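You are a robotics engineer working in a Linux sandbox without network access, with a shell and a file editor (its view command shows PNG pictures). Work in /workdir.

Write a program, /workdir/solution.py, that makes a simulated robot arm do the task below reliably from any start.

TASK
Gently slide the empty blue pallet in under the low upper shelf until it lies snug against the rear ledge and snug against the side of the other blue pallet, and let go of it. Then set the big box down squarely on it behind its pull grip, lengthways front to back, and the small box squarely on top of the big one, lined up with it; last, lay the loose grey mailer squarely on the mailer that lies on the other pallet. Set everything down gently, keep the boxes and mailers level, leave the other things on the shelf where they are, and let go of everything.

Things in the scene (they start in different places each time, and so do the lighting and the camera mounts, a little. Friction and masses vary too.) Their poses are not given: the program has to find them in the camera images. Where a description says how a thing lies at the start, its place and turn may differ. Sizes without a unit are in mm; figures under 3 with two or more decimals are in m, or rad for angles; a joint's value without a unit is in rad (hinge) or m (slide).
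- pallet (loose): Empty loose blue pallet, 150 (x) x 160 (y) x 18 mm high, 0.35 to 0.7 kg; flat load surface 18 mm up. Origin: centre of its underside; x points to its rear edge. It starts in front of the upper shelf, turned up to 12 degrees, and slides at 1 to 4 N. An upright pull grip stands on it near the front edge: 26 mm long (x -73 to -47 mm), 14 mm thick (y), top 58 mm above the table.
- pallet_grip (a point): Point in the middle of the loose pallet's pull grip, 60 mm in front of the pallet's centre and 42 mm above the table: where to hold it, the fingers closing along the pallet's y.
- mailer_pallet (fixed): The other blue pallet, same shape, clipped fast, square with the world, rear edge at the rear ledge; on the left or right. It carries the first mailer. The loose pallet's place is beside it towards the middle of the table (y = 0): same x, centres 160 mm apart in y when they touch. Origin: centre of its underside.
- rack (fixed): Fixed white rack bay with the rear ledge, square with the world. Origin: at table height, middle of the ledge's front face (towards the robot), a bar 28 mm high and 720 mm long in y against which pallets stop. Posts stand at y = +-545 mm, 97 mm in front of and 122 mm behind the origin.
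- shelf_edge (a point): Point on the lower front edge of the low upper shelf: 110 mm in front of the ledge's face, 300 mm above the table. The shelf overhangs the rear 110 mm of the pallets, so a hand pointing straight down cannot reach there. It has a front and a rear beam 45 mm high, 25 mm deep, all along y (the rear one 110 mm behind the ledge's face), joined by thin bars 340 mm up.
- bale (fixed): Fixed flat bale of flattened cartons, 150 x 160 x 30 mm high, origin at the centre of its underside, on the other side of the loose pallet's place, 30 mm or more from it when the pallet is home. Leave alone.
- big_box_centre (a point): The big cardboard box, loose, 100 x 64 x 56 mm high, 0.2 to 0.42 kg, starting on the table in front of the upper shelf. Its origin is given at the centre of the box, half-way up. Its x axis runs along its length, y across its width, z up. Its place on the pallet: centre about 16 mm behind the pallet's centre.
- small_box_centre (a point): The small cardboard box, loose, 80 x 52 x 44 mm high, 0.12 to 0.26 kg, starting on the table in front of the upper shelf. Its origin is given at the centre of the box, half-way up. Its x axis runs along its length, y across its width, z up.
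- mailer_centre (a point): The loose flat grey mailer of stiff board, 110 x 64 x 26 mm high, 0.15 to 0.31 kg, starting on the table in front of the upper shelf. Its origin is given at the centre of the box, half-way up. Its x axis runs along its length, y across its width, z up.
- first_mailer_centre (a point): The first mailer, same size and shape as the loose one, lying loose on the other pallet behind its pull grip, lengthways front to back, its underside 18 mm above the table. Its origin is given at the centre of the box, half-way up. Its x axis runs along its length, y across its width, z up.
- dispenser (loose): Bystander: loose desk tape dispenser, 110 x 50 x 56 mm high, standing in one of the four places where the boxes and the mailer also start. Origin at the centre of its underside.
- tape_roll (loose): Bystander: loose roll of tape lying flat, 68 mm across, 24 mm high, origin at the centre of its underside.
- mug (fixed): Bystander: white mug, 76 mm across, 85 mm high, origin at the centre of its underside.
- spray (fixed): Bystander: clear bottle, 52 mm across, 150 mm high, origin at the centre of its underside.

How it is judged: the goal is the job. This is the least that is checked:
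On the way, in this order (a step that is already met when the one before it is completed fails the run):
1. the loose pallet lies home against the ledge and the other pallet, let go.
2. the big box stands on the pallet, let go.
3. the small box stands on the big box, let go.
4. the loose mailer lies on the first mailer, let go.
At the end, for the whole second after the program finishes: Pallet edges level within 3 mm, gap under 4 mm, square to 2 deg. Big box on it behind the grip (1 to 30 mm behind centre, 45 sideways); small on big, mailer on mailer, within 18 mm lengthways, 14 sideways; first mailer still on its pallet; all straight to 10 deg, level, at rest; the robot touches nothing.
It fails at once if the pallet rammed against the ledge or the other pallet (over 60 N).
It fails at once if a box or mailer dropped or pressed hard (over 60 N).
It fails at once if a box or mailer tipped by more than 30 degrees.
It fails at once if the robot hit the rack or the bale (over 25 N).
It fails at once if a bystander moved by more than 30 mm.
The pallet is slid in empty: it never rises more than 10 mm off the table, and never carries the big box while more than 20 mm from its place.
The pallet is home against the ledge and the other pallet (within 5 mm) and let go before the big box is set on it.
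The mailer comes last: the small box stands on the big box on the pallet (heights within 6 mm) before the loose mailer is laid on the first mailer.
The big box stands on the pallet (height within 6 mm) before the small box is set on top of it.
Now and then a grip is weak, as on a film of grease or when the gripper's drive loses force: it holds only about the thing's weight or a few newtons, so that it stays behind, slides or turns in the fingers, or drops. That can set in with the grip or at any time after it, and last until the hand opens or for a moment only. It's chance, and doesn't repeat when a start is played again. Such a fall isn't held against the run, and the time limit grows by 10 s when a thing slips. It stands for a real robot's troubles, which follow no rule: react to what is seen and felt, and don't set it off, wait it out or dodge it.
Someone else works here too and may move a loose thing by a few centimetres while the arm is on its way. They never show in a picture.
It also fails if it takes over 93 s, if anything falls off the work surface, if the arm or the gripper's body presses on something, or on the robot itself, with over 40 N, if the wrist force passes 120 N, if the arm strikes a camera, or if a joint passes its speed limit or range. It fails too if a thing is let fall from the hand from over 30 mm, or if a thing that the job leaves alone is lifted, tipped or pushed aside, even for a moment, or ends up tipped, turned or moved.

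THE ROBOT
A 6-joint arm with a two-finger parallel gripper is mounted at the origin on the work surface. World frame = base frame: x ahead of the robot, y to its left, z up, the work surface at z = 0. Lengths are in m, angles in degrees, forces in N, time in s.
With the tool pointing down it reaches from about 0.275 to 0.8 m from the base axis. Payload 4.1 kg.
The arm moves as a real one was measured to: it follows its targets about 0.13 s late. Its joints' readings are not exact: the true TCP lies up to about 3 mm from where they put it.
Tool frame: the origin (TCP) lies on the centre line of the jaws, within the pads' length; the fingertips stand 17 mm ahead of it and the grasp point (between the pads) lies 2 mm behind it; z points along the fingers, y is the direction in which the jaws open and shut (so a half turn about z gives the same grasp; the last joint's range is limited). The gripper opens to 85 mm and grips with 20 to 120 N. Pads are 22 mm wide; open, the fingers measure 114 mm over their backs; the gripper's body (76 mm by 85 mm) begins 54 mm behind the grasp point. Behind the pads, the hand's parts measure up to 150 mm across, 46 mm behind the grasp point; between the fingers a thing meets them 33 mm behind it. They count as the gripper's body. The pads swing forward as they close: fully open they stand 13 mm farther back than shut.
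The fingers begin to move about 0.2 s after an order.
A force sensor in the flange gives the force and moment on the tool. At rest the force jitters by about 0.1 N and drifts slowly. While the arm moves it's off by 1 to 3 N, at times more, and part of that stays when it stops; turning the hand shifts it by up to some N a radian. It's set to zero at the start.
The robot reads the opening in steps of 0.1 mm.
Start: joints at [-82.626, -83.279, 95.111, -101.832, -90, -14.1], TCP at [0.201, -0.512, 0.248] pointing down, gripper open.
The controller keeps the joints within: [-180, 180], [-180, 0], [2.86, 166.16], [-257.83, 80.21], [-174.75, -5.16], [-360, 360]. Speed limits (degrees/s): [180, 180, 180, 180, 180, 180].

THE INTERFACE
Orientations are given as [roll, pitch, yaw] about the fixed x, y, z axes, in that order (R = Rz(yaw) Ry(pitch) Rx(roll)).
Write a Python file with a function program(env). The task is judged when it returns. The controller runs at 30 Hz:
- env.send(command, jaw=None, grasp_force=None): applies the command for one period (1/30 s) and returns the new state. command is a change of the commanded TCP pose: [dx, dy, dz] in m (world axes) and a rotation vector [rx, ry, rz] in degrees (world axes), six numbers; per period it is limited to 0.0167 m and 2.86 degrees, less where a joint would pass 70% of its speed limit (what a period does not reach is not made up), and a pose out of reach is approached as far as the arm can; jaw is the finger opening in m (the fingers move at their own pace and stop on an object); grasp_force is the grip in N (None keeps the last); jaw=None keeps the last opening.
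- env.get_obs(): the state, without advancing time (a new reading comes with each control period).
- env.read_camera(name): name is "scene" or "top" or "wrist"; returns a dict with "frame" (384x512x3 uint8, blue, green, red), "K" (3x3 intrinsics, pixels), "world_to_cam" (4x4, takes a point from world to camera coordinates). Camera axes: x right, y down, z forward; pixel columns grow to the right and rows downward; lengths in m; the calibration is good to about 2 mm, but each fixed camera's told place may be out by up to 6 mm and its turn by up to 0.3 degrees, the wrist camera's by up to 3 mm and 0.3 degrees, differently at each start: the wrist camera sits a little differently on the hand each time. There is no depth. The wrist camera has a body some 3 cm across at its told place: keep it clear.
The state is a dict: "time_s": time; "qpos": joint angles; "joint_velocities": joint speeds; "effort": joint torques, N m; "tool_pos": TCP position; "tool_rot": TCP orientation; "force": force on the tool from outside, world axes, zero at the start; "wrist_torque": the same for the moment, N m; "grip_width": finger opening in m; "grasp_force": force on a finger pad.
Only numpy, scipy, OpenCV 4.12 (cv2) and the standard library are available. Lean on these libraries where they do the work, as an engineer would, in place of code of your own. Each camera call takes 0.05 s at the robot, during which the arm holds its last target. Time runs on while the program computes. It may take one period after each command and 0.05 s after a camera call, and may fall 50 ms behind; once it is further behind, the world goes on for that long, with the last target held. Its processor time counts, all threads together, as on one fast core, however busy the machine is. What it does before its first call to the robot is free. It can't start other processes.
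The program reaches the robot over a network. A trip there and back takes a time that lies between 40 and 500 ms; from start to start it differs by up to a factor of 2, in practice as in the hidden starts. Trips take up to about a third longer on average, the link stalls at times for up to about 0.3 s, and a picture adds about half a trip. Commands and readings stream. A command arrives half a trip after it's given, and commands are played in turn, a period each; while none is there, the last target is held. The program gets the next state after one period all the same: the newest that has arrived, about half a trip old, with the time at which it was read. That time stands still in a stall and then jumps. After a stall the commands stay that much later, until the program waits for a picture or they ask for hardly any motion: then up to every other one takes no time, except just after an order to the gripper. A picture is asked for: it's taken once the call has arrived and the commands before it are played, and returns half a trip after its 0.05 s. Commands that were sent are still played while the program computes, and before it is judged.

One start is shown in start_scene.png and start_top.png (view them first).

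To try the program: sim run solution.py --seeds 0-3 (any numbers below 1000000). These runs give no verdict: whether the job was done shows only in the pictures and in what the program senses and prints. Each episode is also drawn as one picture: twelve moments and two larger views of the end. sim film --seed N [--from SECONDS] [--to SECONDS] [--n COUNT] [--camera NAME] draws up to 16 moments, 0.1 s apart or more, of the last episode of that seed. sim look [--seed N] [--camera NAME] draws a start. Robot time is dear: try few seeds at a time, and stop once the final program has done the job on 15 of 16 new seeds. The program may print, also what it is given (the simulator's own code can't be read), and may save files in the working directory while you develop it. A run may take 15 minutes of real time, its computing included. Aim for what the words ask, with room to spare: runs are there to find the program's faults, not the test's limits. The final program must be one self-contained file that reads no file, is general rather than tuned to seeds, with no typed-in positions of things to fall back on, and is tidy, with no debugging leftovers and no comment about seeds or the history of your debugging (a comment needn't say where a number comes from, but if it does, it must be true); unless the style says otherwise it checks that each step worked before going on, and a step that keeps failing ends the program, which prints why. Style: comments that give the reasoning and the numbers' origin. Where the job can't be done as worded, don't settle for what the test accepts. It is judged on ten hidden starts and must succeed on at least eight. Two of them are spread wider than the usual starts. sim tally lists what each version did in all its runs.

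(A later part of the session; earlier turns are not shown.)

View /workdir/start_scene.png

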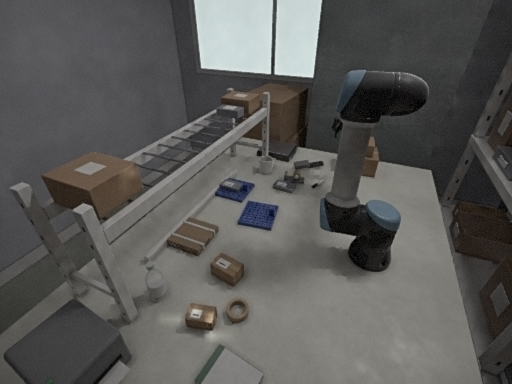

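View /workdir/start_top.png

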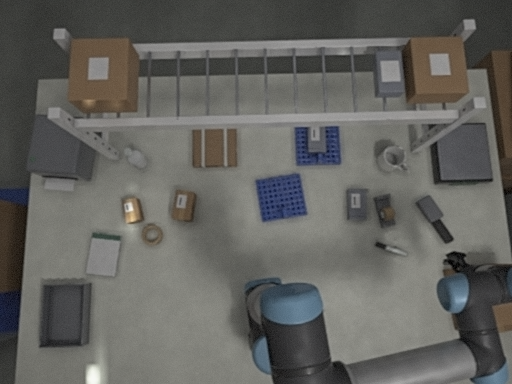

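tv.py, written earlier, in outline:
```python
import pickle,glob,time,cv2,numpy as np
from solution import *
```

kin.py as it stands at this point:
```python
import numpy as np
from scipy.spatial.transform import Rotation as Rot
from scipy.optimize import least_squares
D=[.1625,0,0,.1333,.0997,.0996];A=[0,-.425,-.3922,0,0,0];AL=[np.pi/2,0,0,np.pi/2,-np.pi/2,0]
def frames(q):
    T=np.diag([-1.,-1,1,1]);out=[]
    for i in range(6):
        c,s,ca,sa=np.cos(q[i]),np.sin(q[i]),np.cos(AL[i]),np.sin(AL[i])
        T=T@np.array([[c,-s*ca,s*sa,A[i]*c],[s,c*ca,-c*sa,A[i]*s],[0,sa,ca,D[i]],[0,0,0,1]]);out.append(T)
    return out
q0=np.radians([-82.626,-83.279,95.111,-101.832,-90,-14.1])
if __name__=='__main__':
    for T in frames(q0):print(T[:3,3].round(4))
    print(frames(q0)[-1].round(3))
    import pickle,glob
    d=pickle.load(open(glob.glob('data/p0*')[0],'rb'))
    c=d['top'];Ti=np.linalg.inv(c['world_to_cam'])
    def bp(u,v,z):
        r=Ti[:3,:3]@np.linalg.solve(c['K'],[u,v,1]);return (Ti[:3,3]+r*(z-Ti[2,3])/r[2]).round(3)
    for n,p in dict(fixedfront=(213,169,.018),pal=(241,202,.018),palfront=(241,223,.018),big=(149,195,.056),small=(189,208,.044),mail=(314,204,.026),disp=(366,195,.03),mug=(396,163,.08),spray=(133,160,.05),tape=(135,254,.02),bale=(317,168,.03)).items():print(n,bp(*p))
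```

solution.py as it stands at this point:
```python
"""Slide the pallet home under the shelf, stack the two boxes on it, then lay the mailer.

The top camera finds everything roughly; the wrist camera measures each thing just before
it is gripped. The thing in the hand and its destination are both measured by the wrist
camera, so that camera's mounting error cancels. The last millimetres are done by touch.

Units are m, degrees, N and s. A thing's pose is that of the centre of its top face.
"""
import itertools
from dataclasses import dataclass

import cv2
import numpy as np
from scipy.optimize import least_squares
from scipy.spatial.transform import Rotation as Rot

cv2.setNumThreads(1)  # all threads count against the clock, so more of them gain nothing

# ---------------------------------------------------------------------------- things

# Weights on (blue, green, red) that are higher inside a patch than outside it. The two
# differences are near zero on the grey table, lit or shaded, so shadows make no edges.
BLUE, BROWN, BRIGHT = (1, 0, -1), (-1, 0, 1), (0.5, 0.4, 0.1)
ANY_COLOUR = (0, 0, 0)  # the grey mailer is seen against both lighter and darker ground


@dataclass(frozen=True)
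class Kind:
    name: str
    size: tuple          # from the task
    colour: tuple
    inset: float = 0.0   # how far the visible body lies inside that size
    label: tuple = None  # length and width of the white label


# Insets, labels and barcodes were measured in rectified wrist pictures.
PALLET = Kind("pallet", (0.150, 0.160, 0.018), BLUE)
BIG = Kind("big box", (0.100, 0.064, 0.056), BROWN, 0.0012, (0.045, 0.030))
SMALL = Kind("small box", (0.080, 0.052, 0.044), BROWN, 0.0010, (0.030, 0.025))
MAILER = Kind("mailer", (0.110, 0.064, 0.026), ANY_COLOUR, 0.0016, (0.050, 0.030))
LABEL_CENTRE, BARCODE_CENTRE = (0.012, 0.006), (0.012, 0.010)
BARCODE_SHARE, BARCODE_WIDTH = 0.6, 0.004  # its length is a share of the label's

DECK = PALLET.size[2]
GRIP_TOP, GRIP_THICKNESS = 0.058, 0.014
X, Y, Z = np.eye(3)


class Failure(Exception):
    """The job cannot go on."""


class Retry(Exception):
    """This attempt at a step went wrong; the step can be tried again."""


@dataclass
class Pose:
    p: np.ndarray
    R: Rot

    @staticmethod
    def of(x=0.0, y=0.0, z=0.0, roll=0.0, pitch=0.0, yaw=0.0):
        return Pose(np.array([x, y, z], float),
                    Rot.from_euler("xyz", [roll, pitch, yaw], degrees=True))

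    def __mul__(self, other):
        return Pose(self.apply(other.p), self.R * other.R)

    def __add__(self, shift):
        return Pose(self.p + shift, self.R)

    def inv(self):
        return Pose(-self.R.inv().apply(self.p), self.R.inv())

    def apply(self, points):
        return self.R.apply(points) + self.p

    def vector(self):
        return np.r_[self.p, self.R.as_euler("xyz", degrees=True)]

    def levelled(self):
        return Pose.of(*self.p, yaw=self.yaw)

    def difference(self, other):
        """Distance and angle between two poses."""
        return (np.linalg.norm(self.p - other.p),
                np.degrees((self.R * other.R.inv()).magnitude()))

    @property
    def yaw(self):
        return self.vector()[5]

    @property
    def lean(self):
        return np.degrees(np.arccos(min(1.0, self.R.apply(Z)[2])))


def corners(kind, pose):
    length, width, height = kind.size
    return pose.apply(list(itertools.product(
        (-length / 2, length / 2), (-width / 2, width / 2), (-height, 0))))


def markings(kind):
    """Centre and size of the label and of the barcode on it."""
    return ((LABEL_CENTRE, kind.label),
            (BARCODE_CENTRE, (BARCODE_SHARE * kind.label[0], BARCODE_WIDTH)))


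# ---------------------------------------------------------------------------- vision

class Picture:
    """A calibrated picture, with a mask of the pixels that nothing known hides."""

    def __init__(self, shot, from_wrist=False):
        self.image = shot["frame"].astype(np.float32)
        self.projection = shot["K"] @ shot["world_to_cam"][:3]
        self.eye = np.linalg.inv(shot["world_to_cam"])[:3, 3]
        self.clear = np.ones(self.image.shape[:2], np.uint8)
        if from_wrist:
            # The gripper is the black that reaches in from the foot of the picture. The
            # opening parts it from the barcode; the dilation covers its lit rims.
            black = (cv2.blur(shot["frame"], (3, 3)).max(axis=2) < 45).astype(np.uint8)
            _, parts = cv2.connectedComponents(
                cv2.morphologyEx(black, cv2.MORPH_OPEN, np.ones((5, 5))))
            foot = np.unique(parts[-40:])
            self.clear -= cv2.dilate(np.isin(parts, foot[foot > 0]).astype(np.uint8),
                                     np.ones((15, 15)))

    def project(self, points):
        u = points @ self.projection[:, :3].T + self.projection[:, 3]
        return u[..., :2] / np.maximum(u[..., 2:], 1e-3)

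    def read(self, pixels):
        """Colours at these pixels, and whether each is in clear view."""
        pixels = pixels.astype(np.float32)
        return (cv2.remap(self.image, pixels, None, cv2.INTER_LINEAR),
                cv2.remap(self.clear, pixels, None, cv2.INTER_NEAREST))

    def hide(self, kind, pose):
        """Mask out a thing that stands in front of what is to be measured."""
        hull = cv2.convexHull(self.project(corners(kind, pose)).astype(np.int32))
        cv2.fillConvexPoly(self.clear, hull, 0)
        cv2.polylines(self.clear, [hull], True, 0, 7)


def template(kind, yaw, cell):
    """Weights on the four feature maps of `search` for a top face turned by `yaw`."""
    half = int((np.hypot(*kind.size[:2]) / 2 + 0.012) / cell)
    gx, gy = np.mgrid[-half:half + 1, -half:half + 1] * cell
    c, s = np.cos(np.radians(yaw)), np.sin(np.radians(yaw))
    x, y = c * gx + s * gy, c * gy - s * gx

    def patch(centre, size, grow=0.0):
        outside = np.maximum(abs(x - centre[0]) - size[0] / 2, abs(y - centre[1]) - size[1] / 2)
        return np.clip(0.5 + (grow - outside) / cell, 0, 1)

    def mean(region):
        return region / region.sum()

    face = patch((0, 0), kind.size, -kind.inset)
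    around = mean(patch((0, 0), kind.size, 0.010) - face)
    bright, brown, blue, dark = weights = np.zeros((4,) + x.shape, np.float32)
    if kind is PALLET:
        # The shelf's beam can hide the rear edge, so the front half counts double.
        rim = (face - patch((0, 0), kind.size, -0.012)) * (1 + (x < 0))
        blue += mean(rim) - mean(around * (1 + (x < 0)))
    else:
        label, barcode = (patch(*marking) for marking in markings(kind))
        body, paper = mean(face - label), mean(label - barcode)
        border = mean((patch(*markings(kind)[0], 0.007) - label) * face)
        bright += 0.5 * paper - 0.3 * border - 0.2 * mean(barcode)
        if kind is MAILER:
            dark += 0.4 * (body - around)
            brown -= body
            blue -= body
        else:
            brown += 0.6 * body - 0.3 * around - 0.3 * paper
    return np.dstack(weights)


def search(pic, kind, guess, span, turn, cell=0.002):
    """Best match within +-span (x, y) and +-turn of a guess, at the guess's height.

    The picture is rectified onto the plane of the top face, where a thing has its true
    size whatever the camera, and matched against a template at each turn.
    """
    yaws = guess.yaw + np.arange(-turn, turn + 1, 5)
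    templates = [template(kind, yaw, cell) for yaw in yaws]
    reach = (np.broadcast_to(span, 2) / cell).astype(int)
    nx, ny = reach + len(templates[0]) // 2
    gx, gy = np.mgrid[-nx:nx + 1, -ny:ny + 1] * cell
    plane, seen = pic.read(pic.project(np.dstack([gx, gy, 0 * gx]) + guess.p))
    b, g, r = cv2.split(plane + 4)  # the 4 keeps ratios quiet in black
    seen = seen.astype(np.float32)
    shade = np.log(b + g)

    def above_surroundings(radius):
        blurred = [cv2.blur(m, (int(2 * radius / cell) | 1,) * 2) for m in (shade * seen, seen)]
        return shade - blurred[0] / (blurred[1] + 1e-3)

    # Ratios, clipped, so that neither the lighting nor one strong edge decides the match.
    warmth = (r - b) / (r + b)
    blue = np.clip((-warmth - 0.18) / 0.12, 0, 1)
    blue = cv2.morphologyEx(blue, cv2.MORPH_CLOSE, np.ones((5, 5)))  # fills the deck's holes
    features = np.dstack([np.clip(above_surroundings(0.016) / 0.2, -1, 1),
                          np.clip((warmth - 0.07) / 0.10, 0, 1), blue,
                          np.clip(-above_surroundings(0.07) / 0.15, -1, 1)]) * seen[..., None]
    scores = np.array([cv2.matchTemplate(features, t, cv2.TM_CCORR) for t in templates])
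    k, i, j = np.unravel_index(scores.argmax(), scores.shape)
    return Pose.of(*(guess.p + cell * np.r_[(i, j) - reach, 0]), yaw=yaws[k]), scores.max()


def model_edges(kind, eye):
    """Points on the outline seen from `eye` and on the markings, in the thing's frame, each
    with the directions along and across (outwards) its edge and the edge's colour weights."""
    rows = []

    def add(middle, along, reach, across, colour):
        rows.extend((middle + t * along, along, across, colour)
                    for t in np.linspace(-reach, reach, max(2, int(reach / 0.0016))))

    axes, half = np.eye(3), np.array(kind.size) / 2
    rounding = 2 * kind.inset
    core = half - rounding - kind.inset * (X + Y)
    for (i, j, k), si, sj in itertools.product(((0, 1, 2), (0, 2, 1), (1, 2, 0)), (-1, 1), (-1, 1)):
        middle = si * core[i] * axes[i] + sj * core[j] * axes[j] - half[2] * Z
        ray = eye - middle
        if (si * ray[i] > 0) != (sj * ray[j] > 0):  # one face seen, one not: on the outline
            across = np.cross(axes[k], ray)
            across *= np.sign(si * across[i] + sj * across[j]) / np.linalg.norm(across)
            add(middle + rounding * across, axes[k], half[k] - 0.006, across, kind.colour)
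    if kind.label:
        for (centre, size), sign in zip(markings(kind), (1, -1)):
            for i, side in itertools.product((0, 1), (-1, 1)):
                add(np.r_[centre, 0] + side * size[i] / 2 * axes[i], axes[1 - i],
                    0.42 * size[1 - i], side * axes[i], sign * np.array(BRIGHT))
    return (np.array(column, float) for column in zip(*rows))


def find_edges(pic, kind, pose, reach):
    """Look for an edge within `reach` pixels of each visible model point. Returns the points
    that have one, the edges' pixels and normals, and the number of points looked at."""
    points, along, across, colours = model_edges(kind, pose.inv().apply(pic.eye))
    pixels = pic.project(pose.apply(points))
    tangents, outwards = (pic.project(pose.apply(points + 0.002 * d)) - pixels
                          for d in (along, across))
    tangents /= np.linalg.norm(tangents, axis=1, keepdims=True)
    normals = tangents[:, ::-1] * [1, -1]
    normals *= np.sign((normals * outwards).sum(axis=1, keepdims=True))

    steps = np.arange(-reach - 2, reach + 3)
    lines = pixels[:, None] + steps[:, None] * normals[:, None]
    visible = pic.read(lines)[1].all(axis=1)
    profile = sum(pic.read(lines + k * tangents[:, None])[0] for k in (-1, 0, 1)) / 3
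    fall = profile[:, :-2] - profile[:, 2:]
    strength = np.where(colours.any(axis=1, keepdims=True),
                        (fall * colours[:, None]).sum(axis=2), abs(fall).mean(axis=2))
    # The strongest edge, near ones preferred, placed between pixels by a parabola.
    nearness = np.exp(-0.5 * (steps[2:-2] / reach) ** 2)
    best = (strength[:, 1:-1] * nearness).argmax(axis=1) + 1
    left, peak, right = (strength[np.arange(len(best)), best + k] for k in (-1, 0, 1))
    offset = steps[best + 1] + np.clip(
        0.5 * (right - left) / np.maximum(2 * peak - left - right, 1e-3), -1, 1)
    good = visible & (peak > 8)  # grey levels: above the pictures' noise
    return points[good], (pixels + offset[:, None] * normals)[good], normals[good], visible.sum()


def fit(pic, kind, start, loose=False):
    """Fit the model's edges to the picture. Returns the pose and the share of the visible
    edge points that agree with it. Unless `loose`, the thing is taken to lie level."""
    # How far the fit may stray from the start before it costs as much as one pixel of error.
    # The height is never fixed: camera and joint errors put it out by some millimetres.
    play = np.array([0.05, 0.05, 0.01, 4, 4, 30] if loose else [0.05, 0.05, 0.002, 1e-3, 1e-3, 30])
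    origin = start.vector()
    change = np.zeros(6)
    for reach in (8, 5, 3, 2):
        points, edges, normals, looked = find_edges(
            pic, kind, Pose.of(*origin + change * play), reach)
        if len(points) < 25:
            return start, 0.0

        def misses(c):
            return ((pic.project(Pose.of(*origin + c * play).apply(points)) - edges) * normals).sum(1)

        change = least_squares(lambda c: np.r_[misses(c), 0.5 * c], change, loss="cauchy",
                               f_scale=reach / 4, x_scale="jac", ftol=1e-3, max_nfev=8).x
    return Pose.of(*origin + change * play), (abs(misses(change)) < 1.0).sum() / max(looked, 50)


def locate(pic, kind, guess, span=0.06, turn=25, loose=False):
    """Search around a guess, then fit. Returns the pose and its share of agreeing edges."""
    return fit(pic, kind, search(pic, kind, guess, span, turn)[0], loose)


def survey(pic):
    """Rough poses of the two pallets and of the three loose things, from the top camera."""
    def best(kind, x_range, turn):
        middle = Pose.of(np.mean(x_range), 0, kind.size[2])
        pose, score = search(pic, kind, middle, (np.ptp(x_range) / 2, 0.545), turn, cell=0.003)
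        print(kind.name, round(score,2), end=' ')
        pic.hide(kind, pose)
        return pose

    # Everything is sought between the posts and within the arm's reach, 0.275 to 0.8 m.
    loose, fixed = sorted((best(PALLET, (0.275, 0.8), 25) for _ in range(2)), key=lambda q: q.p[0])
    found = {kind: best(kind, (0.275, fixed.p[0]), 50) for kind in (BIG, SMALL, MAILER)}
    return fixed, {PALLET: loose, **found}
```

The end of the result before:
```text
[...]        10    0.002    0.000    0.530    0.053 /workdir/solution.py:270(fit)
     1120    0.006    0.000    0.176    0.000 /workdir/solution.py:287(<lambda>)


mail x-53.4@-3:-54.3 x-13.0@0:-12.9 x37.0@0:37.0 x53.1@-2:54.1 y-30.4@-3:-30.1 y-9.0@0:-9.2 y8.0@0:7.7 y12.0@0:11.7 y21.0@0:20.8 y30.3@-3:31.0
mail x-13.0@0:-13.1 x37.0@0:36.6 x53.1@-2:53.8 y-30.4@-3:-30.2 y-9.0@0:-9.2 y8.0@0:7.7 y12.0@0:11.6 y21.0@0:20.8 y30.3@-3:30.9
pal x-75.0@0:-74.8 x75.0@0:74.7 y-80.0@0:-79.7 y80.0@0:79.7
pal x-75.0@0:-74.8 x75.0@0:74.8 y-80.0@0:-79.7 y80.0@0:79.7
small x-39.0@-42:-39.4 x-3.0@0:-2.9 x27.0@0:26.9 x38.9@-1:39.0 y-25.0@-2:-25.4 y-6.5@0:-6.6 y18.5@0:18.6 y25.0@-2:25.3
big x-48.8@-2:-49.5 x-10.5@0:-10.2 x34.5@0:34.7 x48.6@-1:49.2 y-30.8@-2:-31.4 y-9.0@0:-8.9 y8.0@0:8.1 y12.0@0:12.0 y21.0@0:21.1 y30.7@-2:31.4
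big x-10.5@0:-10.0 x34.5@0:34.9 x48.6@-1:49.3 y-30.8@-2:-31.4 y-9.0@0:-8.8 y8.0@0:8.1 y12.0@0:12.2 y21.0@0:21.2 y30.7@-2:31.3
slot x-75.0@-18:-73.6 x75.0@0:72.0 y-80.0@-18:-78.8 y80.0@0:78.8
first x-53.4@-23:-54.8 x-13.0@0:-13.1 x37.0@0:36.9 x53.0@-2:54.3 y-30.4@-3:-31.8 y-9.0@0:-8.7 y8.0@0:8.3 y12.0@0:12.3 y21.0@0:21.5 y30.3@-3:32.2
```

```bash
cd /workdir; cat > dist.py <<'E'
import pickle
from solution import *
p,l=pickle.load(open('data/p1.pkl','rb'))
im=p[8][1]['frame'].astype(float).mean(2)
for im,a,b in((im,3,25),(p[7][1]['frame'].astype(float).mean(2),86,99)):
  U=np.arange(10,505,20);V=[]
  for u in U:
    g=np.diff(im[a:b,u-3:u+4].mean(1));k=g[1:-1].argmax()+1;V.append(a+k+.5*(g[k+1]-g[k-1])/(2*g[k]-g[k+1]-g[k-1]))
  print(np.round(V,1))
for i in (2,4,5,6,7,8):
    pic=Picture(p[i][1],True);q,s=locate(pic,PALLET,Pose.of(.667,.187,.018),.02,0);print(i,(q.vector()*[1e3,1e3,1e3,1,1,1]).round(1),s)
cv2.imwrite('m.png',cv2.resize(p[7][1]['frame'][70:280,20:300],None,fx=5,fy=5,interpolation=cv2.INTER_CUBIC))
E
python3 dist.py
```

View /workdir/m.png

```text
[14.  13.9 13.4 13.1 13.1 13.  12.9 12.9 12.  11.9 11.9 12.  12.  11.9
 11.5 11.1 11.  11.  11.  10.9 10.7 10.2 10.1 10.  10. ]
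[92.9 93.1 92.9 92.9 92.5 92.2 92.1 92.1 92.  91.9 91.3 91.1 91.  91.
 90.8 90.4 90.2 90.1 90.  89.9 89.8 89.3 89.2 89.  89. ]
2 [6.631e+02 1.899e+02 1.270e+01 0.000e+00 0.000e+00 6.000e-01] 1.0
4 [ 6.636e+02  1.853e+02  1.610e+01 -0.000e+00  0.000e+00  6.000e-01] 0.8777777777777778
5 [ 6.635e+02  1.856e+02  1.580e+01 -0.000e+00 -0.000e+00  6.000e-01] 0.9005847953216374
6 [ 6.630e+02  1.858e+02  1.660e+01 -0.000e+00 -0.000e+00  6.000e-01] 1.0
7 [6.641e+02 1.871e+02 1.380e+01 0.000e+00 0.000e+00 6.000e-01] 0.7134502923976608
8 [ 6.870e+02  1.853e+02  1.660e+01 -0.000e+00 -0.000e+00  5.000e-01] 0.336283185840708
```

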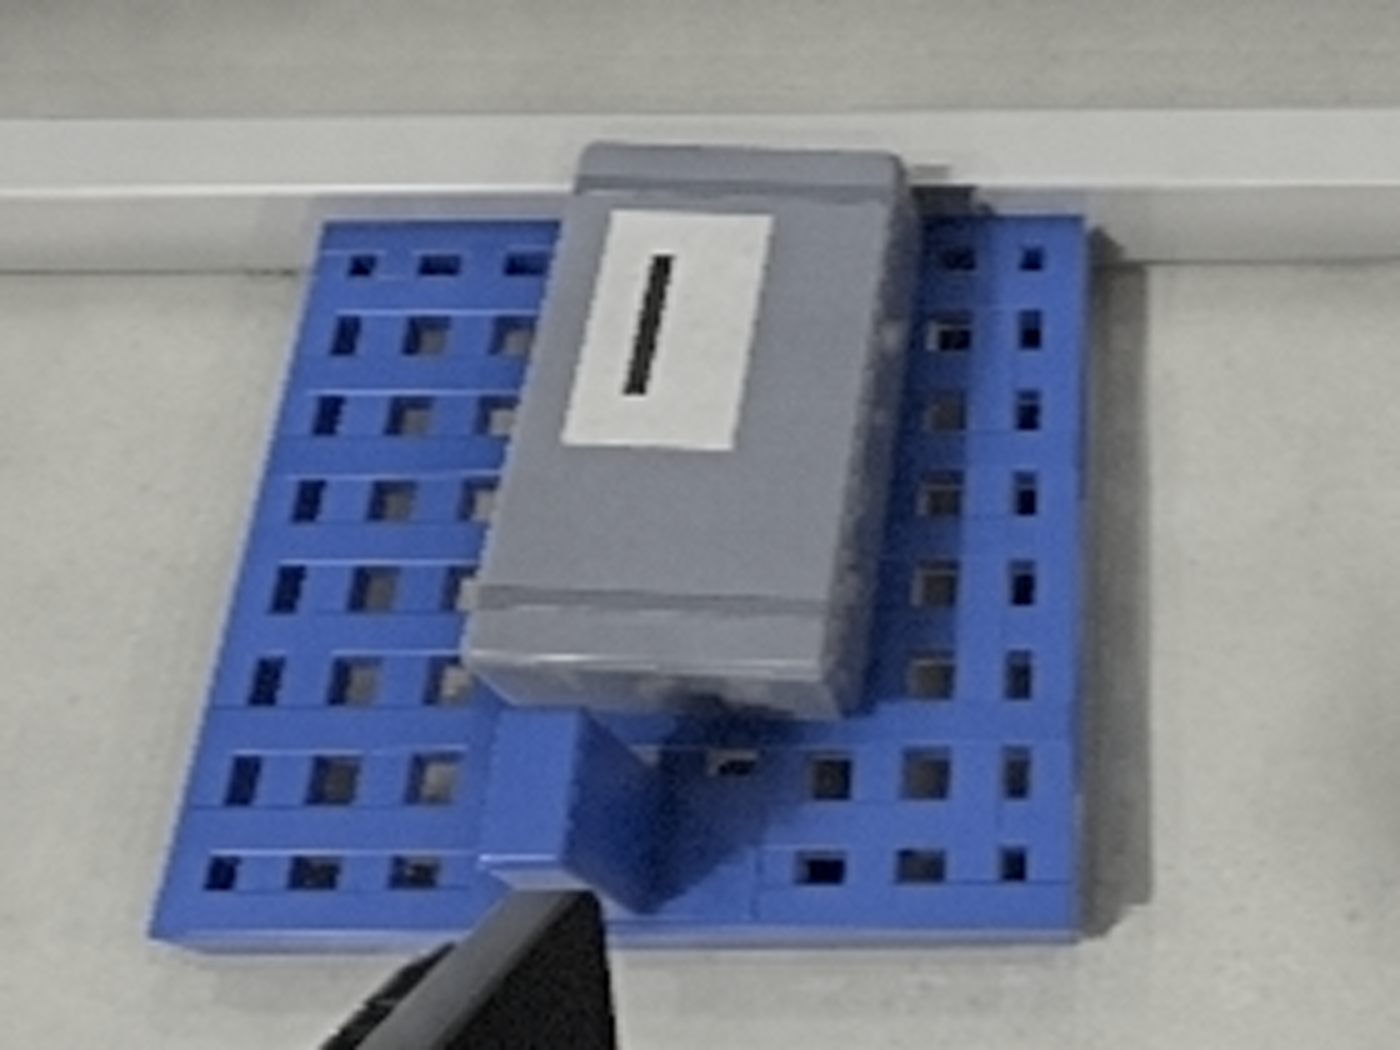

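```bash
cd /workdir; python3 - <<'E'
s=open('solution.py').read()
s=s.replace("from scipy.optimize","from scipy import fft\nfrom scipy.optimize")
s=s.replace('0.018), BLUE)','0.018), BLUE, 0.0002)').replace("BROWN, 0.0012","BROWN, 0.0006").replace("BROWN, 0.0010","BROWN, 0.0006").replace("ANY_COLOUR, 0.0016","ANY_COLOUR, 0.0007")
s=s.replace("inset: float = 0.0   #","inset: float         #")
s=s.replace("rounding = 2 * kind.inset","rounding = 3 * kind.inset")
s=s.replace("return np.dstack(weights)","return weights")
s=s.replace("reach + len(templates[0]) // 2","reach + templates.shape[-1] // 2").replace("templates = [template(kind, yaw, cell) for yaw in yaws]","templates = np.array([template(kind, yaw, cell) for yaw in yaws])")
s=s.replace("(-warmth - 0.18) / 0.12","(-warmth - 0.12) / 0.10")
a=s.index("    features = np.dstack");b=s.index("    k, i, j = np.unravel")
s=s[:a]+'''    features = seen * np.array([np.clip(above_surroundings(0.016) / 0.2, -1, 1),
                                np.clip((warmth - 0.07) / 0.10, 0, 1), blue,
                                np.clip(-above_surroundings(0.07) / 0.15, -1, 1)])
    # Correlating by FFT transforms the picture once for all turns.
    used = templates.any(axis=(0, 2, 3))
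    shape = [fft.next_fast_len(n, True) for n in seen.shape]
    spectra = fft.rfft2(templates[:, used], shape).conj() * fft.rfft2(features[used], shape)
    scores = fft.irfft2(spectra.sum(axis=1), shape)[:, :2 * reach[0] + 1, :2 * reach[1] + 1]
'''+s[b:]
s=s.replace("yaw=yaws[k]), scores.max()","yaw=yaws[k])")
s=s[:s.index("def fit(")]
s+='''# How far a fit may stray (x, y, z, roll, pitch, yaw) for the cost of half a pixel's miss. The
# height is left free unless it was measured before, as camera and joint errors shift it.
LEVEL = np.array([0.05, 0.05, 0.002, 1e-3, 1e-3, 30])
LEVEL_AT_HEIGHT = np.array([0.05, 0.05, 1e-5, 1e-3, 1e-3, 30])
IN_HAND = np.array([0.05, 0.05, 0.01, 1e-3, 2, 30])  # can only turn about the jaws' axis
ANY_WAY = np.array([0.05, 0.05, 0.01, 3, 3, 30])
GOOD_FIT, FAIR_FIT = 0.8, 0.5  # shares of agreeing edge points


def fit(pic, kind, start, play):
    """Fit the model's edges to the picture. Returns the pose and the share of the visible
    edge points that lie within a pixel of it."""
    origin, change = start.vector(), np.zeros(6)

    def pose(c):
        return Pose.of(*origin + c * play)

    def misses(c):
        return ((pic.project(pose(c).apply(points)) - edges) * normals).sum(axis=1)

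    for reach in (8, 5, 3, 2):
        points, edges, normals, looked_at = find_edges(pic, kind, pose(change), reach)
        if len(points) < 25:
            return start, 0.0
        change = least_squares(lambda c: np.r_[misses(c), 0.5 * c], change, loss="cauchy",
                               f_scale=reach / 4, x_scale="jac", ftol=1e-3, max_nfev=8).x
    return pose(change), (abs(misses(change)) < 1).sum() / max(looked_at, 50)


def locate(pic, kind, guess, play=LEVEL, span=0.06):
    """Fit a thing where it is expected or, if that is poor, where a search nearby finds it."""
    result = fit(pic, kind, guess, play)
    if result[1] < GOOD_FIT:
        found = search(pic, kind, guess, span, 30)
        result = max(result, fit(pic, kind, found, play), key=lambda r: r[1])
    return result


def survey(pic):
    """Rough poses, from the top camera, of the fixed pallet and of the things to be moved."""
    def best(kind, x_range, turn, cell):
        middle = Pose.of(np.mean(x_range), 0, kind.size[2])
        pose = search(pic, kind, middle, (np.ptp(x_range) / 2, 0.545), turn, cell)
        pic.hide(kind, pose)
        return pose

    # Everything is sought between the rack's posts and within the arm's reach, 0.275 to 0.8 m.
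    loose, fixed = sorted((best(PALLET, (0.275, 0.8), 25, 0.005) for _ in range(2)),
                          key=lambda pose: pose.p[0])
    found = {kind: best(kind, (0.275, fixed.p[0]), 45, 0.003) for kind in (BIG, SMALL, MAILER)}
    return Pose.of(*fixed.p), {PALLET: loose, **found}


# ---------------------------------------------------------------------------- the arm

# The hand's frame is the tool's turned half round about x: x points to the wrist camera and
# z back up the hand, so a hand that points down with the camera ahead has all angles zero.
FLIP = Rot.from_euler("x", 180, degrees=True)
RATE = 30
FAST, SLOW, CREEP = 0.28, 0.09, 0.008  # m/s
TURN_RATE = 60   # degrees/s
BUMP = 14.0      # N: clear of the sensor's errors in motion, under the rack's limit of 25
TOUCH = 6.0      # N: more than the 4 N that the pallet may need to slide


class Dropped(Retry):
    """The fingers have closed on nothing."""


class Arm:
    def __init__(self, env):
        self.env = env
        self.state = env.get_obs()
        self.target = self.pose
        self.gripped_width = None

    @property
    def pose(self):
        rotation = Rot.from_euler("xyz", self.state["tool_rot"], degrees=True)
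        return Pose(np.array(self.state["tool_pos"]), rotation * FLIP)

    def step(self, target=None, **gripper):
        """One control period; raises Dropped if what was gripped has left the fingers."""
        target = target or self.target
        turn = (target.R * self.target.R.inv()).as_rotvec(degrees=True)
        self.state = self.env.send(np.r_[target.p - self.target.p, turn], **gripper)
        self.target = target
        if self.gripped_width and self.state["grip_width"] < self.gripped_width - 0.005:
            self.gripped_width = None
            raise Dropped("it slipped out of the fingers")

    def settle(self):
        """Wait until the arm has caught up with its target."""
        deadline = self.state["time_s"] + 1.5
        while self.state["time_s"] < deadline:
            distance, angle = self.pose.difference(self.target)
            if distance < 0.0004 and angle < 0.1:
                return
            self.step()
        # The controller does not make up what a joint limit cut off: start from the truth.
        self.target = self.pose

    def move(self, *waypoints, speed=FAST):
        """Go through the waypoints, corners rounded, and stop if the hand bumps into anything.
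        `speed` is one value, or one for each leg."""
        path = np.array([pose.vector() for pose in (self.target, *waypoints)])
        legs = np.diff(path, axis=0)
        ends = np.r_[0, np.cumsum(RATE * np.maximum(
            np.linalg.norm(legs[:, :3], axis=1) / speed,
            np.linalg.norm(legs[:, 3:], axis=1) / TURN_RATE) + 1e-6)]
        ticks = np.arange(np.ceil(ends[-1]) + 1)
        ramp = np.hanning(12)[1:-1]  # a third of a second to get up to speed
        steps = np.column_stack([np.convolve(np.diff(np.interp(ticks, ends, column)), ramp / ramp.sum())
                                 for column in path.T])
        force = self.state["force"]
        for vector in path[0] + np.cumsum(steps, axis=0):
            self.step(Pose.of(*vector))
            if np.linalg.norm(self.state["force"] - force) > BUMP:
                self.fall_back(self.pose)
                raise Retry("the hand bumped into something")
        self.settle()

    def fall_back(self, pose):
        """Quickly take the target, which runs ahead of the arm, back to `pose`."""
        distance, angle = self.target.difference(pose)
        count = int(max(distance / 0.008, angle / 2)) + 2
        for vector in np.linspace(self.target.vector(), pose.vector(), count)[1:]:
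            self.step(Pose.of(*vector))

    def touch(self, direction, reach, speed=CREEP):
        """Creep along `direction` until something resists. Returns whether anything did.

        The target never leads the reading by more than a third of a second's travel, so a
        stalled link cannot add to the push."""
        start, force = self.target, self.state["force"]
        travel = 0.0
        for _ in range(int(RATE * (1.5 * reach / speed + 1))):
            reached = (self.pose.p - start.p) @ direction
            if (force - self.state["force"]) @ direction > TOUCH:
                self.fall_back(start + reached * direction)
                self.wait(0.2)
                return True
            if reached > reach - 0.0002:
                break
            travel = max(travel, min(travel + speed / RATE, reached + speed / 3, reach))
            self.step(start + travel * direction)
        return False

    def wait(self, seconds):
        for _ in range(round(seconds * RATE)):
            self.step()

    def open(self, width, wait=True):
        self.gripped_width = None
        self.step(jaw=width)
        deadline = self.state["time_s"] + 2
        while wait and self.state["grip_width"] < width - 0.002 and self.state["time_s"] < deadline:
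            self.step()

    def grip(self, width, force):
        """Close on a thing of this width, and check that the fingers stopped on it."""
        # Not shut further than needed to notice a loss: closing pads swing towards the table.
        self.step(jaw=max(0.0, width - 0.016), grasp_force=force)
        begun = self.state["time_s"]
        widths = [self.state["grip_width"]]
        while self.state["time_s"] < begun + 2.5:
            self.step()
            widths.append(self.state["grip_width"])
            if widths[-1] < width + 0.004 and np.ptp(widths[-5:]) < 0.0003:
                break
        if abs(widths[-1] - width) > 0.004:
            raise Retry(f"the fingers closed to {1000 * widths[-1]:.0f} mm, not on its sides")
        self.gripped_width = widths[-1]

    def look(self):
        shot = self.env.read_camera("wrist")
        self.state = self.env.get_obs()
        return Picture(shot, from_wrist=True)


def fold(hand):
    """Distance from the shoulder to the first wrist joint, which a tilted hand near the base
    makes small. The lengths are a UR5e's; they reproduce the start pose given in the task."""
    back = hand.R.apply(Z)
    centre = hand.p + 0.256 * back
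    heading = np.arctan2(centre[1], centre[0]) - np.arcsin(min(1, 0.1333 / np.hypot(*centre[:2])))
    side = np.array([-np.sin(heading), np.cos(heading), 0])
    link = np.cross(back, side)
    return np.linalg.norm(centre - 0.1333 * side + 0.0997 * link / np.linalg.norm(link) - 0.1625 * Z)


# ---------------------------------------------------------------------------- the job

# The hand is tilted forwards to reach under the shelf: 38 degrees leaves about 25 mm between
# wrist and beam with the small box in hand. The pallet's grip stays in front of the shelf.
BOX_TILTS, PALLET_TILTS = (38, 34, 15), (25, 18)
GRIP_FORCE = 25      # N: ample for 0.42 kg, and the pads should slide before 60 N is reached
# The TCP's depth below a thing's top: the finger links stay clear of a box's top, and the
# fingertips (15 mm below the TCP) stay 5 mm clear of the table beside the mailer.
GRIP_DEPTH = {BIG: 0.011, SMALL: 0.011, MAILER: 0.005}
PALLET_GRIP = (-0.060, 0.0, 0.044 - DECK)  # 2 mm over the given point: tips clear of the deck
BEHIND_CENTRE = 0.015    # 12 mm from the pull grip, 10 mm from the ledge
LANE_GAP = 0.012         # from the fixed pallet while sliding in; the bale is 30 mm or more off
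CLEARANCE = 0.013        # of a carried thing over whatever it passes
STAND_OFF = 0.145        # from this far in front, the carried thing does not hide its place
MIN_FOLD = 0.14          # m: the elbow is then 5 degrees from its limit
ATTEMPTS = 5


class Job:
    def __init__(self, env):
        self.arm = Arm(env)
        self.fixed, self.where = survey(Picture(env.read_camera("top")))
        self.inward = -np.sign(self.fixed.p[1])  # from the fixed pallet to the loose one's place
        self.first_mailer = self.fixed + (BEHIND_CENTRE, 0, MAILER.size[2])
        self.side_error = 0.0  # the wrist camera's, along the jaws
        self.held = None       # the gripped thing's pose in the hand, as the camera sees it

    # ---- geometry

    @property
    def home(self):
        return self.fixed * Pose.of(y=self.inward * PALLET.size[1])

    @property
    def front(self):
        """x of the pallets' front edge."""
        return self.fixed.p[0] - PALLET.size[0] / 2

    def has_room(self, hand):
        """Whether the arm can take this pose, and hand and camera stay 10 mm off the shelf."""
        edge = (self.front + PALLET.size[0] - 0.110, 0.300)
        points = hand.apply([(0.067, 0, 0.126)] + [(0, 0, s) for s in np.arange(0.1, 0.31, 0.02)])
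        radii = np.r_[0.021, np.full(len(points) - 1, 0.043)]  # camera, then hand and wrist
        gaps = np.linalg.norm(np.maximum(edge - points[:, ::2], 0), axis=1) - radii
        return gaps.min() > 0.010 and fold(hand) > MIN_FOLD

    def plan_grip(self, kind, pose):
        """The hand's pose for gripping, and the way back from it (a unit vector)."""
        point = PALLET_GRIP if kind is PALLET else (0.0, 0.0, -GRIP_DEPTH[kind])
        # Coming in 22 degrees off the vertical keeps the thing in view between the fingers;
        # under the shelf the way in has to be flatter.
        for tilt, slant in itertools.product(PALLET_TILTS if kind is PALLET else BOX_TILTS,
                                             (22, 40, 55, 65)):
            hand = pose * Pose.of(*point, pitch=-tilt) * Pose.of(y=-self.side_error)
            back = Pose.of(pitch=-slant, yaw=pose.yaw).apply(Z)
            if all(self.has_room(hand + d * back) for d in (0, 0.04, 0.08)):
                return hand, back
        raise Failure(f"the {kind.name} lies where the hand cannot reach it")

    # ---- looking

    def see(self, kind, guess, pic=None, play=LEVEL):
        pose, share = locate(pic or self.arm.look(), kind, guess, play)
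        if share < FAIR_FIT:
            raise Retry(f"no {kind.name} is seen where one should be")
        return pose

    def see_pallet(self, guess, pic, play=LEVEL):
        pic.hide(PALLET, self.fixed)  # where the two touch there is no edge to find
        return self.see(PALLET, guess, pic, play)

    def see_lying(self, kind):
        """Measure a thing that the hand does not hold, and note where it is."""
        pic, guess = self.arm.look(), self.where[kind]
        if kind is PALLET:
            self.where[kind] = self.see_pallet(guess, pic)
        else:
            self.where[kind] = self.see(kind, guess, pic, ANY_WAY if guess.lean else LEVEL)
        return self.where[kind]

    def slip(self, kind, pic):
        """Measure the gripped thing again. Returns whether it has shifted in the fingers."""
        hand, before = self.arm.pose, self.held
        if kind is PALLET:
            pose = self.see_pallet((hand * before).levelled(), pic)
        else:
            pose = self.see(kind, hand * before, pic, IN_HAND)
            pic.hide(kind, pose)
        self.where[kind], self.held = pose, hand.inv() * pose
        distance, angle = self.held.difference(before)
        return distance > 0.005 or angle > 4

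    def find_again(self, kind):
        """Look down on where a thing was lost, and search at each height it could lie at."""
        last = self.where[kind]
        view = Pose.of(min(last.p[0] - 0.05, self.front - 0.02), last.p[1], 0.17, pitch=-25)
        self.withdraw(view)
        pic = self.arm.look()
        results = []
        for support in (0.0,) if kind is PALLET else (0.0, DECK, DECK + MAILER.size[2], DECK + BIG.size[2]):
            guess = Pose.of(*last.p[:2], support + kind.size[2], yaw=last.yaw)
            if kind is PALLET:
                pic.hide(PALLET, self.fixed)
            if kind is MAILER:
                pic.hide(MAILER, self.first_mailer)
            found = search(pic, kind, guess, 0.13, 60, 0.003)
            results.append(fit(pic, kind, found, LEVEL if kind is PALLET else ANY_WAY))
        pose, share = max(results, key=lambda r: r[1])
        if share < FAIR_FIT:
            raise Failure(f"the {kind.name} is lost: it is not seen lying upright near the hand")
        self.where[kind] = pose if pose.lean > 6 else pose.levelled()

    # ---- handling

    def withdraw(self, *then):
        """Draw the open hand back and up: flat enough to stay under the shelf if it is there."""
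        hand = self.arm.target
        for shift in ((-0.03, 0, 0.075), (-0.09, 0, 0.045), (-0.09, 0, 0.02), (0, 0, 0.06)):
            away = hand + Pose.of(yaw=hand.yaw).apply(shift)
            if self.has_room(away):
                break
        self.arm.move(away, *then, speed=np.array([0.18] + [FAST] * len(then)))

    def take(self, kind):
        """Grip a thing, measuring it twice on the way in, since it may be moved meanwhile."""
        width = GRIP_THICKNESS if kind is PALLET else kind.size[1]
        # Only 7 mm a side to spare round a box, as a neighbour may stand close.
        self.arm.open(0.06 if kind is PALLET else width + 0.014, wait=False)
        hand, back = self.plan_grip(kind, self.where[kind])
        for _ in range(ATTEMPTS):
            for distance, allowed in ((0.08, 0.02), (0.04, 0.005)):
                self.arm.move(hand + distance * back)
                aimed, (hand, back) = hand, self.plan_grip(kind, self.see_lying(kind))
                if hand.difference(aimed)[0] > allowed:
                    break
            else:
                break
            self.arm.move(aimed + 0.08 * back)
        else:
            raise Retry("it does not lie still")
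        self.arm.move(hand + 0.03 * back, hand, speed=SLOW)
        self.arm.grip(width, GRIP_FORCE)
        self.held = planned = hand.inv() * self.where[kind]
        self.slip(kind, self.arm.look())
        if self.held.difference(planned)[0] > 0.012:
            raise Retry("it moved as it was gripped")

    def hand_for(self, pose):
        """The hand's pose that puts the gripped thing at `pose`."""
        return pose * self.held.inv()

    def let_go(self, kind):
        self.arm.open(0.05 if kind is PALLET else kind.size[1] + 0.014)
        self.held = None

    def set_down(self, kind, place):
        """Lower the gripped thing until it is felt to stand, and let go."""
        self.arm.move(self.hand_for(place + 0.010 * Z), speed=SLOW)
        self.slip(kind, self.arm.look())
        self.arm.move(self.hand_for(place + 0.003 * Z), speed=SLOW)
        if not self.arm.touch(-Z, 0.009):
            print(f"{kind.name}: no firm contact felt, the grip may be weak")
        self.where[kind] = place
        self.let_go(kind)
        self.withdraw()

    def park(self, kind):
        """Put the gripped thing down where the pallet's lane was, to grip it afresh."""
        spot = Pose.of(self.front - 0.085, self.home.p[1], kind.size[2])
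        now = self.arm.target * self.held
        self.arm.move(self.hand_for(spot + (now.p[2] - spot.p[2]) * Z))
        self.set_down(kind, spot)

    # ---- steps

    def measure_fixed_pallet(self):
        """Look into the bay from above the lane, where the fixed pallet's faces show well."""
        self.arm.move(Pose.of(self.front - 0.07, (self.fixed.p[1] + self.home.p[1]) / 2, 0.15, pitch=-33))
        return self.arm.look()

    def slide_pallet(self):
        self.take(PALLET)
        start, home = self.where[PALLET], self.home
        # The jaws centre the pull grip, so any offset seen now is the camera's error.
        self.side_error = np.clip(self.held.apply(PALLET_GRIP)[1], -0.005, 0.005)

        def slide(*poses, speed):
            # The hand keeps its height and tilt, so the pallet stays flat on the table.
            z = self.where[PALLET].p[2]
            self.arm.move(*(self.hand_for(Pose.of(*q.p[:2], z, yaw=q.yaw)) for q in poses), speed=speed)
            if self.slip(PALLET, self.arm.look()):
                raise Retry("it shifted in the fingers")

        # Line up in the lane. Unless the pallet is well inside the bay already, its rear
        # corners are first kept 10 mm in front of the fixed pallet and the bale.
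        lane = home + self.inward * LANE_GAP * Y
        overlap = corners(PALLET, start)[:, 0].max() - (self.front - 0.010)
        if overlap < 0.05:
            start = start + min(0.0, -overlap) * X
            slide(start, lane + (start.p[0] - lane.p[0]) * X, speed=0.12)
        slide(lane + -0.012 * X, speed=0.12)
        self.arm.move(self.arm.target + (home.p - self.where[PALLET].p) * (1, 1, 0)
                      + (-0.005, self.inward * 0.004, 0), speed=SLOW)
        felt = [self.arm.touch(-self.inward * Y, 0.009), self.arm.touch(X, 0.011)]
        self.where[PALLET] = (self.arm.target * self.held).levelled()
        self.let_go(PALLET)
        self.withdraw(Pose.of(self.front - 0.03, (home.p[1] + self.fixed.p[1]) / 2, 0.14, pitch=-33))
        self.check_pallet(felt)

    def check_pallet(self, felt):
        pass
'''
open('solution.py','w').write(s)
E
```

```bash
cd /workdir; python3 - <<'E'
s=open('solution.py').read()
a=s.index("    def measure_fixed_pallet");b=s.index("    def slide_pallet")
s=s[:a]+'''    def over_bay(self, y):
        """A view from just behind the pallets' front edge: their outline is then their top
        edges, whereas a side seen at a grazing angle mirrors the table and looks too small."""
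        return Pose.of(self.front + 0.005, y, 0.11, pitch=-25)

    def measure_bay(self):
        view = self.over_bay(self.fixed.p[1])
        self.arm.move(view + (-0.06, 0, 0.02), view)
        pic = self.arm.look()
        self.first_mailer = self.see(MAILER, self.first_mailer, pic)
        pic.hide(MAILER, self.first_mailer)
        self.fixed = self.see(PALLET, self.fixed, pic)

'''+s[b:]
a=s.index("        self.withdraw(Pose.of(self.front - 0.03")
s=s[:a]+'''        self.arm.move(self.arm.target + (-0.02, 0, 0.055),
                      self.over_bay((home.p[1] + self.fixed.p[1]) / 2))

        # Both pallets in one picture, at the height at which the fixed one was measured.
        pic = self.arm.look()
        pic.hide(MAILER, self.first_mailer)
        both = copy.deepcopy(pic)
        guess = self.where[PALLET] + (self.fixed.p[2] - self.where[PALLET].p[2]) * Z
        pallet = self.where[PALLET] = self.see_pallet(guess, pic, LEVEL_AT_HEIGHT)
        both.hide(PALLET, pallet)
        x, y, _, _, _, yaw = (self.see(PALLET, self.fixed, both, LEVEL_AT_HEIGHT).inv() * pallet).vector()
        gap = abs(y) - PALLET.size[1]
        report = (f"{1000 * x:+.1f} mm from level, gap {1000 * gap:.1f} mm, turned {yaw:.1f} deg, "
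                  f"side and ledge felt: {felt}")
        if abs(x) > 0.002 or gap > 0.0025 or abs(yaw) > 1.2:
            raise Retry("not snug: " + report)
        return report

    def place_for(self, kind):
        """Where a thing belongs, going by the last measurement of what it goes on."""
        if kind is BIG:
            return self.where[PALLET] * Pose.of(BEHIND_CENTRE, z=kind.size[2])
        below = self.where[BIG] if kind is SMALL else self.first_mailer
        return below + kind.size[2] * Z

    def see_support(self, kind, pic):
        if kind is BIG:
            self.where[PALLET] = self.see_pallet(self.where[PALLET], pic, LEVEL_AT_HEIGHT)
        elif kind is SMALL:
            self.where[BIG] = self.see(BIG, self.where[BIG], pic)
        else:
            self.first_mailer = self.see(MAILER, self.first_mailer, pic)

    def stack(self, kind):
        self.take(kind)
        arm, origin = self.arm, self.where[kind]
        # Carry no higher than it takes to clear the pull grips (the tallest things on the
        # way) and what the thing goes on.
        height = max(GRIP_TOP + kind.size[2], self.place_for(kind).p[2]) + CLEARANCE

        def aloft(pose, back=0.0):
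            return self.hand_for(Pose.of(pose.p[0] - back, pose.p[1], height, yaw=pose.yaw))

        lifted, staged = aloft(origin), aloft(self.place_for(kind), STAND_OFF)
        drawn_back = lifted + min(0.0, staged.p[0] - lifted.p[0]) * X
        arm.move(arm.target + (lifted.p[2] - arm.target.p[2]) * Z, speed=0.15)
        if self.slip(kind, arm.look()):
            self.set_down(kind, origin)
            raise Retry("it slid in the fingers as it was lifted")
        if not self.has_room(aloft(self.place_for(kind))):
            # It lay too near the base for the full tilt; further out that is possible.
            arm.move(drawn_back)
            self.park(kind)
            raise Retry("it had to be moved to get a grip that fits under the shelf")
        arm.move(drawn_back, staged)
        pic = arm.look()
        if self.slip(kind, pic):
            self.park(kind)
            raise Retry("it slid in the fingers on the way")
        self.see_support(kind, pic)
        place = self.place_for(kind)
        arm.move(aloft(place), speed=0.18)
        self.set_down(kind, place)

        x, y, z, _, _, yaw = (place.inv() * self.see_lying(kind)).vector()
        report = f"{1000 * x:+.1f}, {1000 * y:+.1f}, {1000 * z:+.1f} mm and {yaw:+.1f} deg from its place"
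        if max(abs(x), abs(y), abs(z)) > 0.006 or abs(yaw) > 4:
            raise Retry("not square: " + report)
        return report

    def recover(self, kind):
        """After a mishap: get the hand empty and clear, and find out where the thing lies."""
        if self.held:
            self.where[kind] = self.arm.pose * self.held
        if self.arm.gripped_width and kind is not PALLET:
            try:
                self.arm.touch(-Z, self.where[kind].p[2] - kind.size[2] + 0.005, speed=0.02)
            except Dropped:
                pass
        self.let_go(kind)
        self.find_again(kind)

    def run(self):
        self.measure_bay()
        for kind in (PALLET, BIG, SMALL, MAILER):
            for _ in range(ATTEMPTS):
                try:
                    print(f"{kind.name}: {self.slide_pallet() if kind is PALLET else self.stack(kind)}")
                    break
                except Retry as trouble:
                    print(f"{kind.name}, at {self.arm.state['time_s']:.0f} s: {trouble}")
                    self.recover(kind)
            else:
                raise Failure(f"the {kind.name} is not in place after {ATTEMPTS} attempts")


def program(env):
    try:
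        Job(env).run()
    except (Failure, Retry) as reason:
        print(f"Stopped: {reason}")
'''
s=s.replace("import itertools","import copy\nimport itertools")
open('solution.py','w').write(s)
E
cat > rec.py <<'E'

import pickle as _pk, time as _time
_prog=program; _LOG=[]; _PICS=[]; _FITS=[]; _EV=[]
class _E:
    def __init__(s,e): s.e=e; s.c=np.zeros(3)
    def get_obs(s): return s.e.get_obs()
    def send(s,c,**k):
        o=s.e.send(c,**k); s.c=s.c+np.array(c[:3]); _LOG.append((s.c,o,k)); return o
    def read_camera(s,n):
        c=s.e.read_camera(n); _PICS.append((n,c,s.e.get_obs())); return c
_fit=fit
def fit(pic,kind,start,play):
    r=_fit(pic,kind,start,play); _FITS.append((len(_PICS)-1,kind.name,start.vector(),r[0].vector(),r[1])); return r
def _wrap(cls,n):
    f=getattr(cls,n)
    def g(*a,**k):
        _EV.append((len(_LOG),n)); return f(*a,**k)
    setattr(cls,n,g)
for _n in ('move','touch','grip','open','look'): _wrap(Arm,_n)
def program(env):
    try: _prog(_E(env))
    finally:
        key=int(abs(_PICS[0][1]['world_to_cam'][0,3])*1e7); print('key',key)
        _pk.dump((_LOG,_PICS,_FITS,_EV),open('data/r_%d.pkl'%key,'wb'))
E
cat > go.sh <<'E'
cat solution.py rec.py > dev.py; sim run dev.py --seeds $1
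E
cat > an.py <<'E'
import pickle,sys,cv2,numpy as np
from solution import *
from tv import draw
np.set_printoptions(suppress=True,linewidth=200)
L,P,F,E=pickle.load(open(f'data/r_{sys.argv[1]}.pkl','rb'))
K={k.name:k for k in (PALLET,BIG,SMALL,MAILER)}
if 'f' in sys.argv[2]:
    I=[c['frame'].copy() for n,c,o in P]
    for i,n,a,b,s in F:
        print(i,round(P[i][2]['time_s'],1),n,(b*[1e3,1e3,1e3,1,1,1]).round(1),round(s,2))
        if s>.45: draw(I[i],Picture(P[i][1]),K[n],Pose.of(*b))
    for i,im in enumerate(I): cv2.putText(im,f"{i} {P[i][2]['time_s']:.1f}",(5,25),0,.8,(0,0,255),2)
    if len(sys.argv)>3: I=I[int(sys.argv[3]):int(sys.argv[4])];w=3;sc=1
    else: w=6;sc=.6
    I+=[I[0]*0]*(-len(I)%w)
    cv2.imwrite('m.png',cv2.resize(np.vstack([np.hstack(I[i:i+w]) for i in range(0,len(I),w)]),None,fx=sc,fy=sc,interpolation=cv2.INTER_AREA))
def row(i):
    c,o,k=L[i];print(f"{o['time_s']:.2f}",((c+L[0][1]['tool_pos'])*1e3).round(1),(o['tool_pos']*1e3).round(1),o['force'].round(1),round(o['grip_width']*1e3,1),round(o['grasp_force'],1),k or '')
if 'e' in sys.argv[2]:
    for i,n in E:
        if i<len(L): print(n,end=' ');row(i)
if 't' in sys.argv[2]:
    for i in range(0,len(L),int(sys.argv[5]) if len(sys.argv)>5 else 1):
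        if float(sys.argv[3])<=L[i][1]['time_s']<=float(sys.argv[4]):row(i)
E
python3 - <<'E'
import pickle,glob,time
from solution import *
import kin,ik
for f in sorted(glob.glob('data/p0*')):
    t=time.process_time();fx,th=survey(Picture(pickle.load(open(f,'rb'))['top']));dt=time.process_time()-t
    j=Job.__new__(Job);j.fixed=fx;j.side_error=0
    print(round(dt,2),fx.p.round(3),[(k.name[:3],*p.p[:2].round(2).tolist(),round(p.yaw),round(j.plan_grip(k,p)[0].vector()[4])) for k,p in th.items()])
print(fold(Pose.of(.42,.17,.03,pitch=-38,yaw=25)),fold(Pose.of(.42,-.17,.03,pitch=-38,yaw=25)),'expect .182 .248')
E
```

```text
0.77 [ 0.663 -0.19   0.018] [('pal', 0.48, -0.06, 5, -25), ('big', 0.48, -0.38, -10, -38), ('sma', 0.51, 0.22, -20, -38), ('mai', 0.41, 0.41, -10, -38)]
0.38 [ 0.663 -0.185  0.018] [('pal', 0.49, 0.02, 10, -25), ('big', 0.52, 0.33, 15, -38), ('sma', 0.38, -0.4, 5, -38), ('mai', 0.44, -0.29, -5, -38)]
0.22 [0.668 0.19  0.018] [('pal', 0.49, 0.02, 0, -25), ('big', 0.39, -0.33, -15, -38), ('sma', 0.37, 0.43, 0, -38), ('mai', 0.5, 0.24, 5, -38)]
0.29 [0.668 0.185 0.018] [('pal', 0.48, 0.08, 0, -25), ('big', 0.5, 0.4, -10, -38), ('sma', 0.45, 0.26, 20, -38), ('mai', 0.47, -0.17, 15, -38)]
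0.32 [ 0.663 -0.19   0.018] [('pal', 0.49, 0.02, 0, -25), ('big', 0.54, 0.36, -10, -38), ('sma', 0.36, -0.28, -10, -38), ('mai', 0.41, 0.2, 0, -38)]
0.33 [0.668 0.185 0.018] [('pal', 0.48, 0.1, 5, -25), ('big', 0.39, -0.45, 0, -38), ('sma', 0.45, 0.34, 30, -38), ('mai', 0.41, -0.34, -20, -38)]
0.27 [0.663 0.18  0.018] [('pal', 0.49, 0.06, 5, -25), ('big', 0.46, -0.16, -10, -38), ('sma', 0.5, 0.46, 10, -38), ('mai', 0.42, 0.35, 5, -38)]
0.5 [ 0.658 -0.18   0.018] [('pal', 0.53, -0.01, 5, -25), ('big', 0.42, 0.17, 0, -38), ('sma', 0.42, 0.27, -10, -38), ('mai', 0.45, -0.23, 20, -38)]
0.33 [ 0.663 -0.19   0.018] [('pal', 0.49, 0.08, 10, -25), ('big', 0.49, -0.15, 10, -38), ('sma', 0.51, 0.25, 0, -38), ('mai', 0.5, 0.38, -25, -38)]
0.32 [0.663 0.175 0.018] [('pal', 0.48, 0.04, 5, -25), ('big', 0.4, -0.18, 15, -38), ('sma', 0.44, -0.51, -5, -38), ('mai', 0.44, 0.48, 15, -38)]
0.35 [ 0.673 -0.19   0.018] [('pal', 0.51, -0.02, -10, -25), ('big', 0.42, -0.27, 5, -38), ('sma', 0.44, 0.36, 35, -38), ('mai', 0.48, 0.22, -20, -38)]
0.31 [0.663 0.19  0.018] [('pal', 0.46, 0.14, -5, -25), ('big', 0.39, -0.44, 10, -38), ('sma', 0.37, 0.29, 5, -38), ('mai', 0.56, 0.35, 15, -38)]
0.31 [ 0.673 -0.18   0.018] [('pal', 0.49, 0.08, 5, -25), ('big', 0.37, 0.45, 10, -38), ('sma', 0.52, -0.21, 5, -38), ('mai', 0.43, -0.32, 5, -38)]
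0.31 [0.663 0.185 0.018] [('pal', 0.48, -0.14, 5, -25), ('big', 0.45, 0.16, 0, -38), ('sma', 0.41, 0.35, 15, -38), ('mai', 0.37, -0.29, -20, -38)]
0.54 [ 0.658 -0.175  0.018] [('pal', 0.48, -0.1, -5, -25), ('big', 0.45, -0.26, -10, -38), ('sma', 0.46, 0.15, 10, -38), ('mai', 0.4, -0.46, 5, -38)]
0.33 [ 0.668 -0.185  0.018] [('pal', 0.48, 0.08, 5, -25), ('big', 0.57, 0.35, 10, -38), ('sma', 0.45, 0.33, 10, -38), ('mai', 0.38, -0.32, 30, -38)]
0.32 [ 0.668 -0.19   0.018] [('pal', 0.53, 0.01, -5, -25), ('big', 0.39, -0.17, -10, -38), ('sma', 0.49, -0.27, -10, -38), ('mai', 0.39, 0.47, 20, -38)]
0.32 [0.653 0.18  0.018] [('pal', 0.47, -0.09, 0, -25), ('big', 0.41, -0.36, -10, -38), ('sma', 0.38, -0.26, -15, -38), ('mai', 0.39, 0.46, -10, -38)]
0.26 [0.663 0.18  0.018] [('pal', 0.48, 0.08, -10, -25), ('big', 0.45, -0.28, 0, -38), ('sma', 0.56, 0.33, -15, -38), ('mai', 0.36, 0.23, 10, -38)]
0.28 [ 0.663 -0.175  0.018] [('pal', 0.46, -0.1, 5, -25), ('big', 0.44, 0.41, 15, -38), ('sma', 0.39, 0.3, 5, -38), ('mai', 0.42, -0.27, -15, -38)]
0.1816816846428415 0.24823183860500994 expect .182 .248
```

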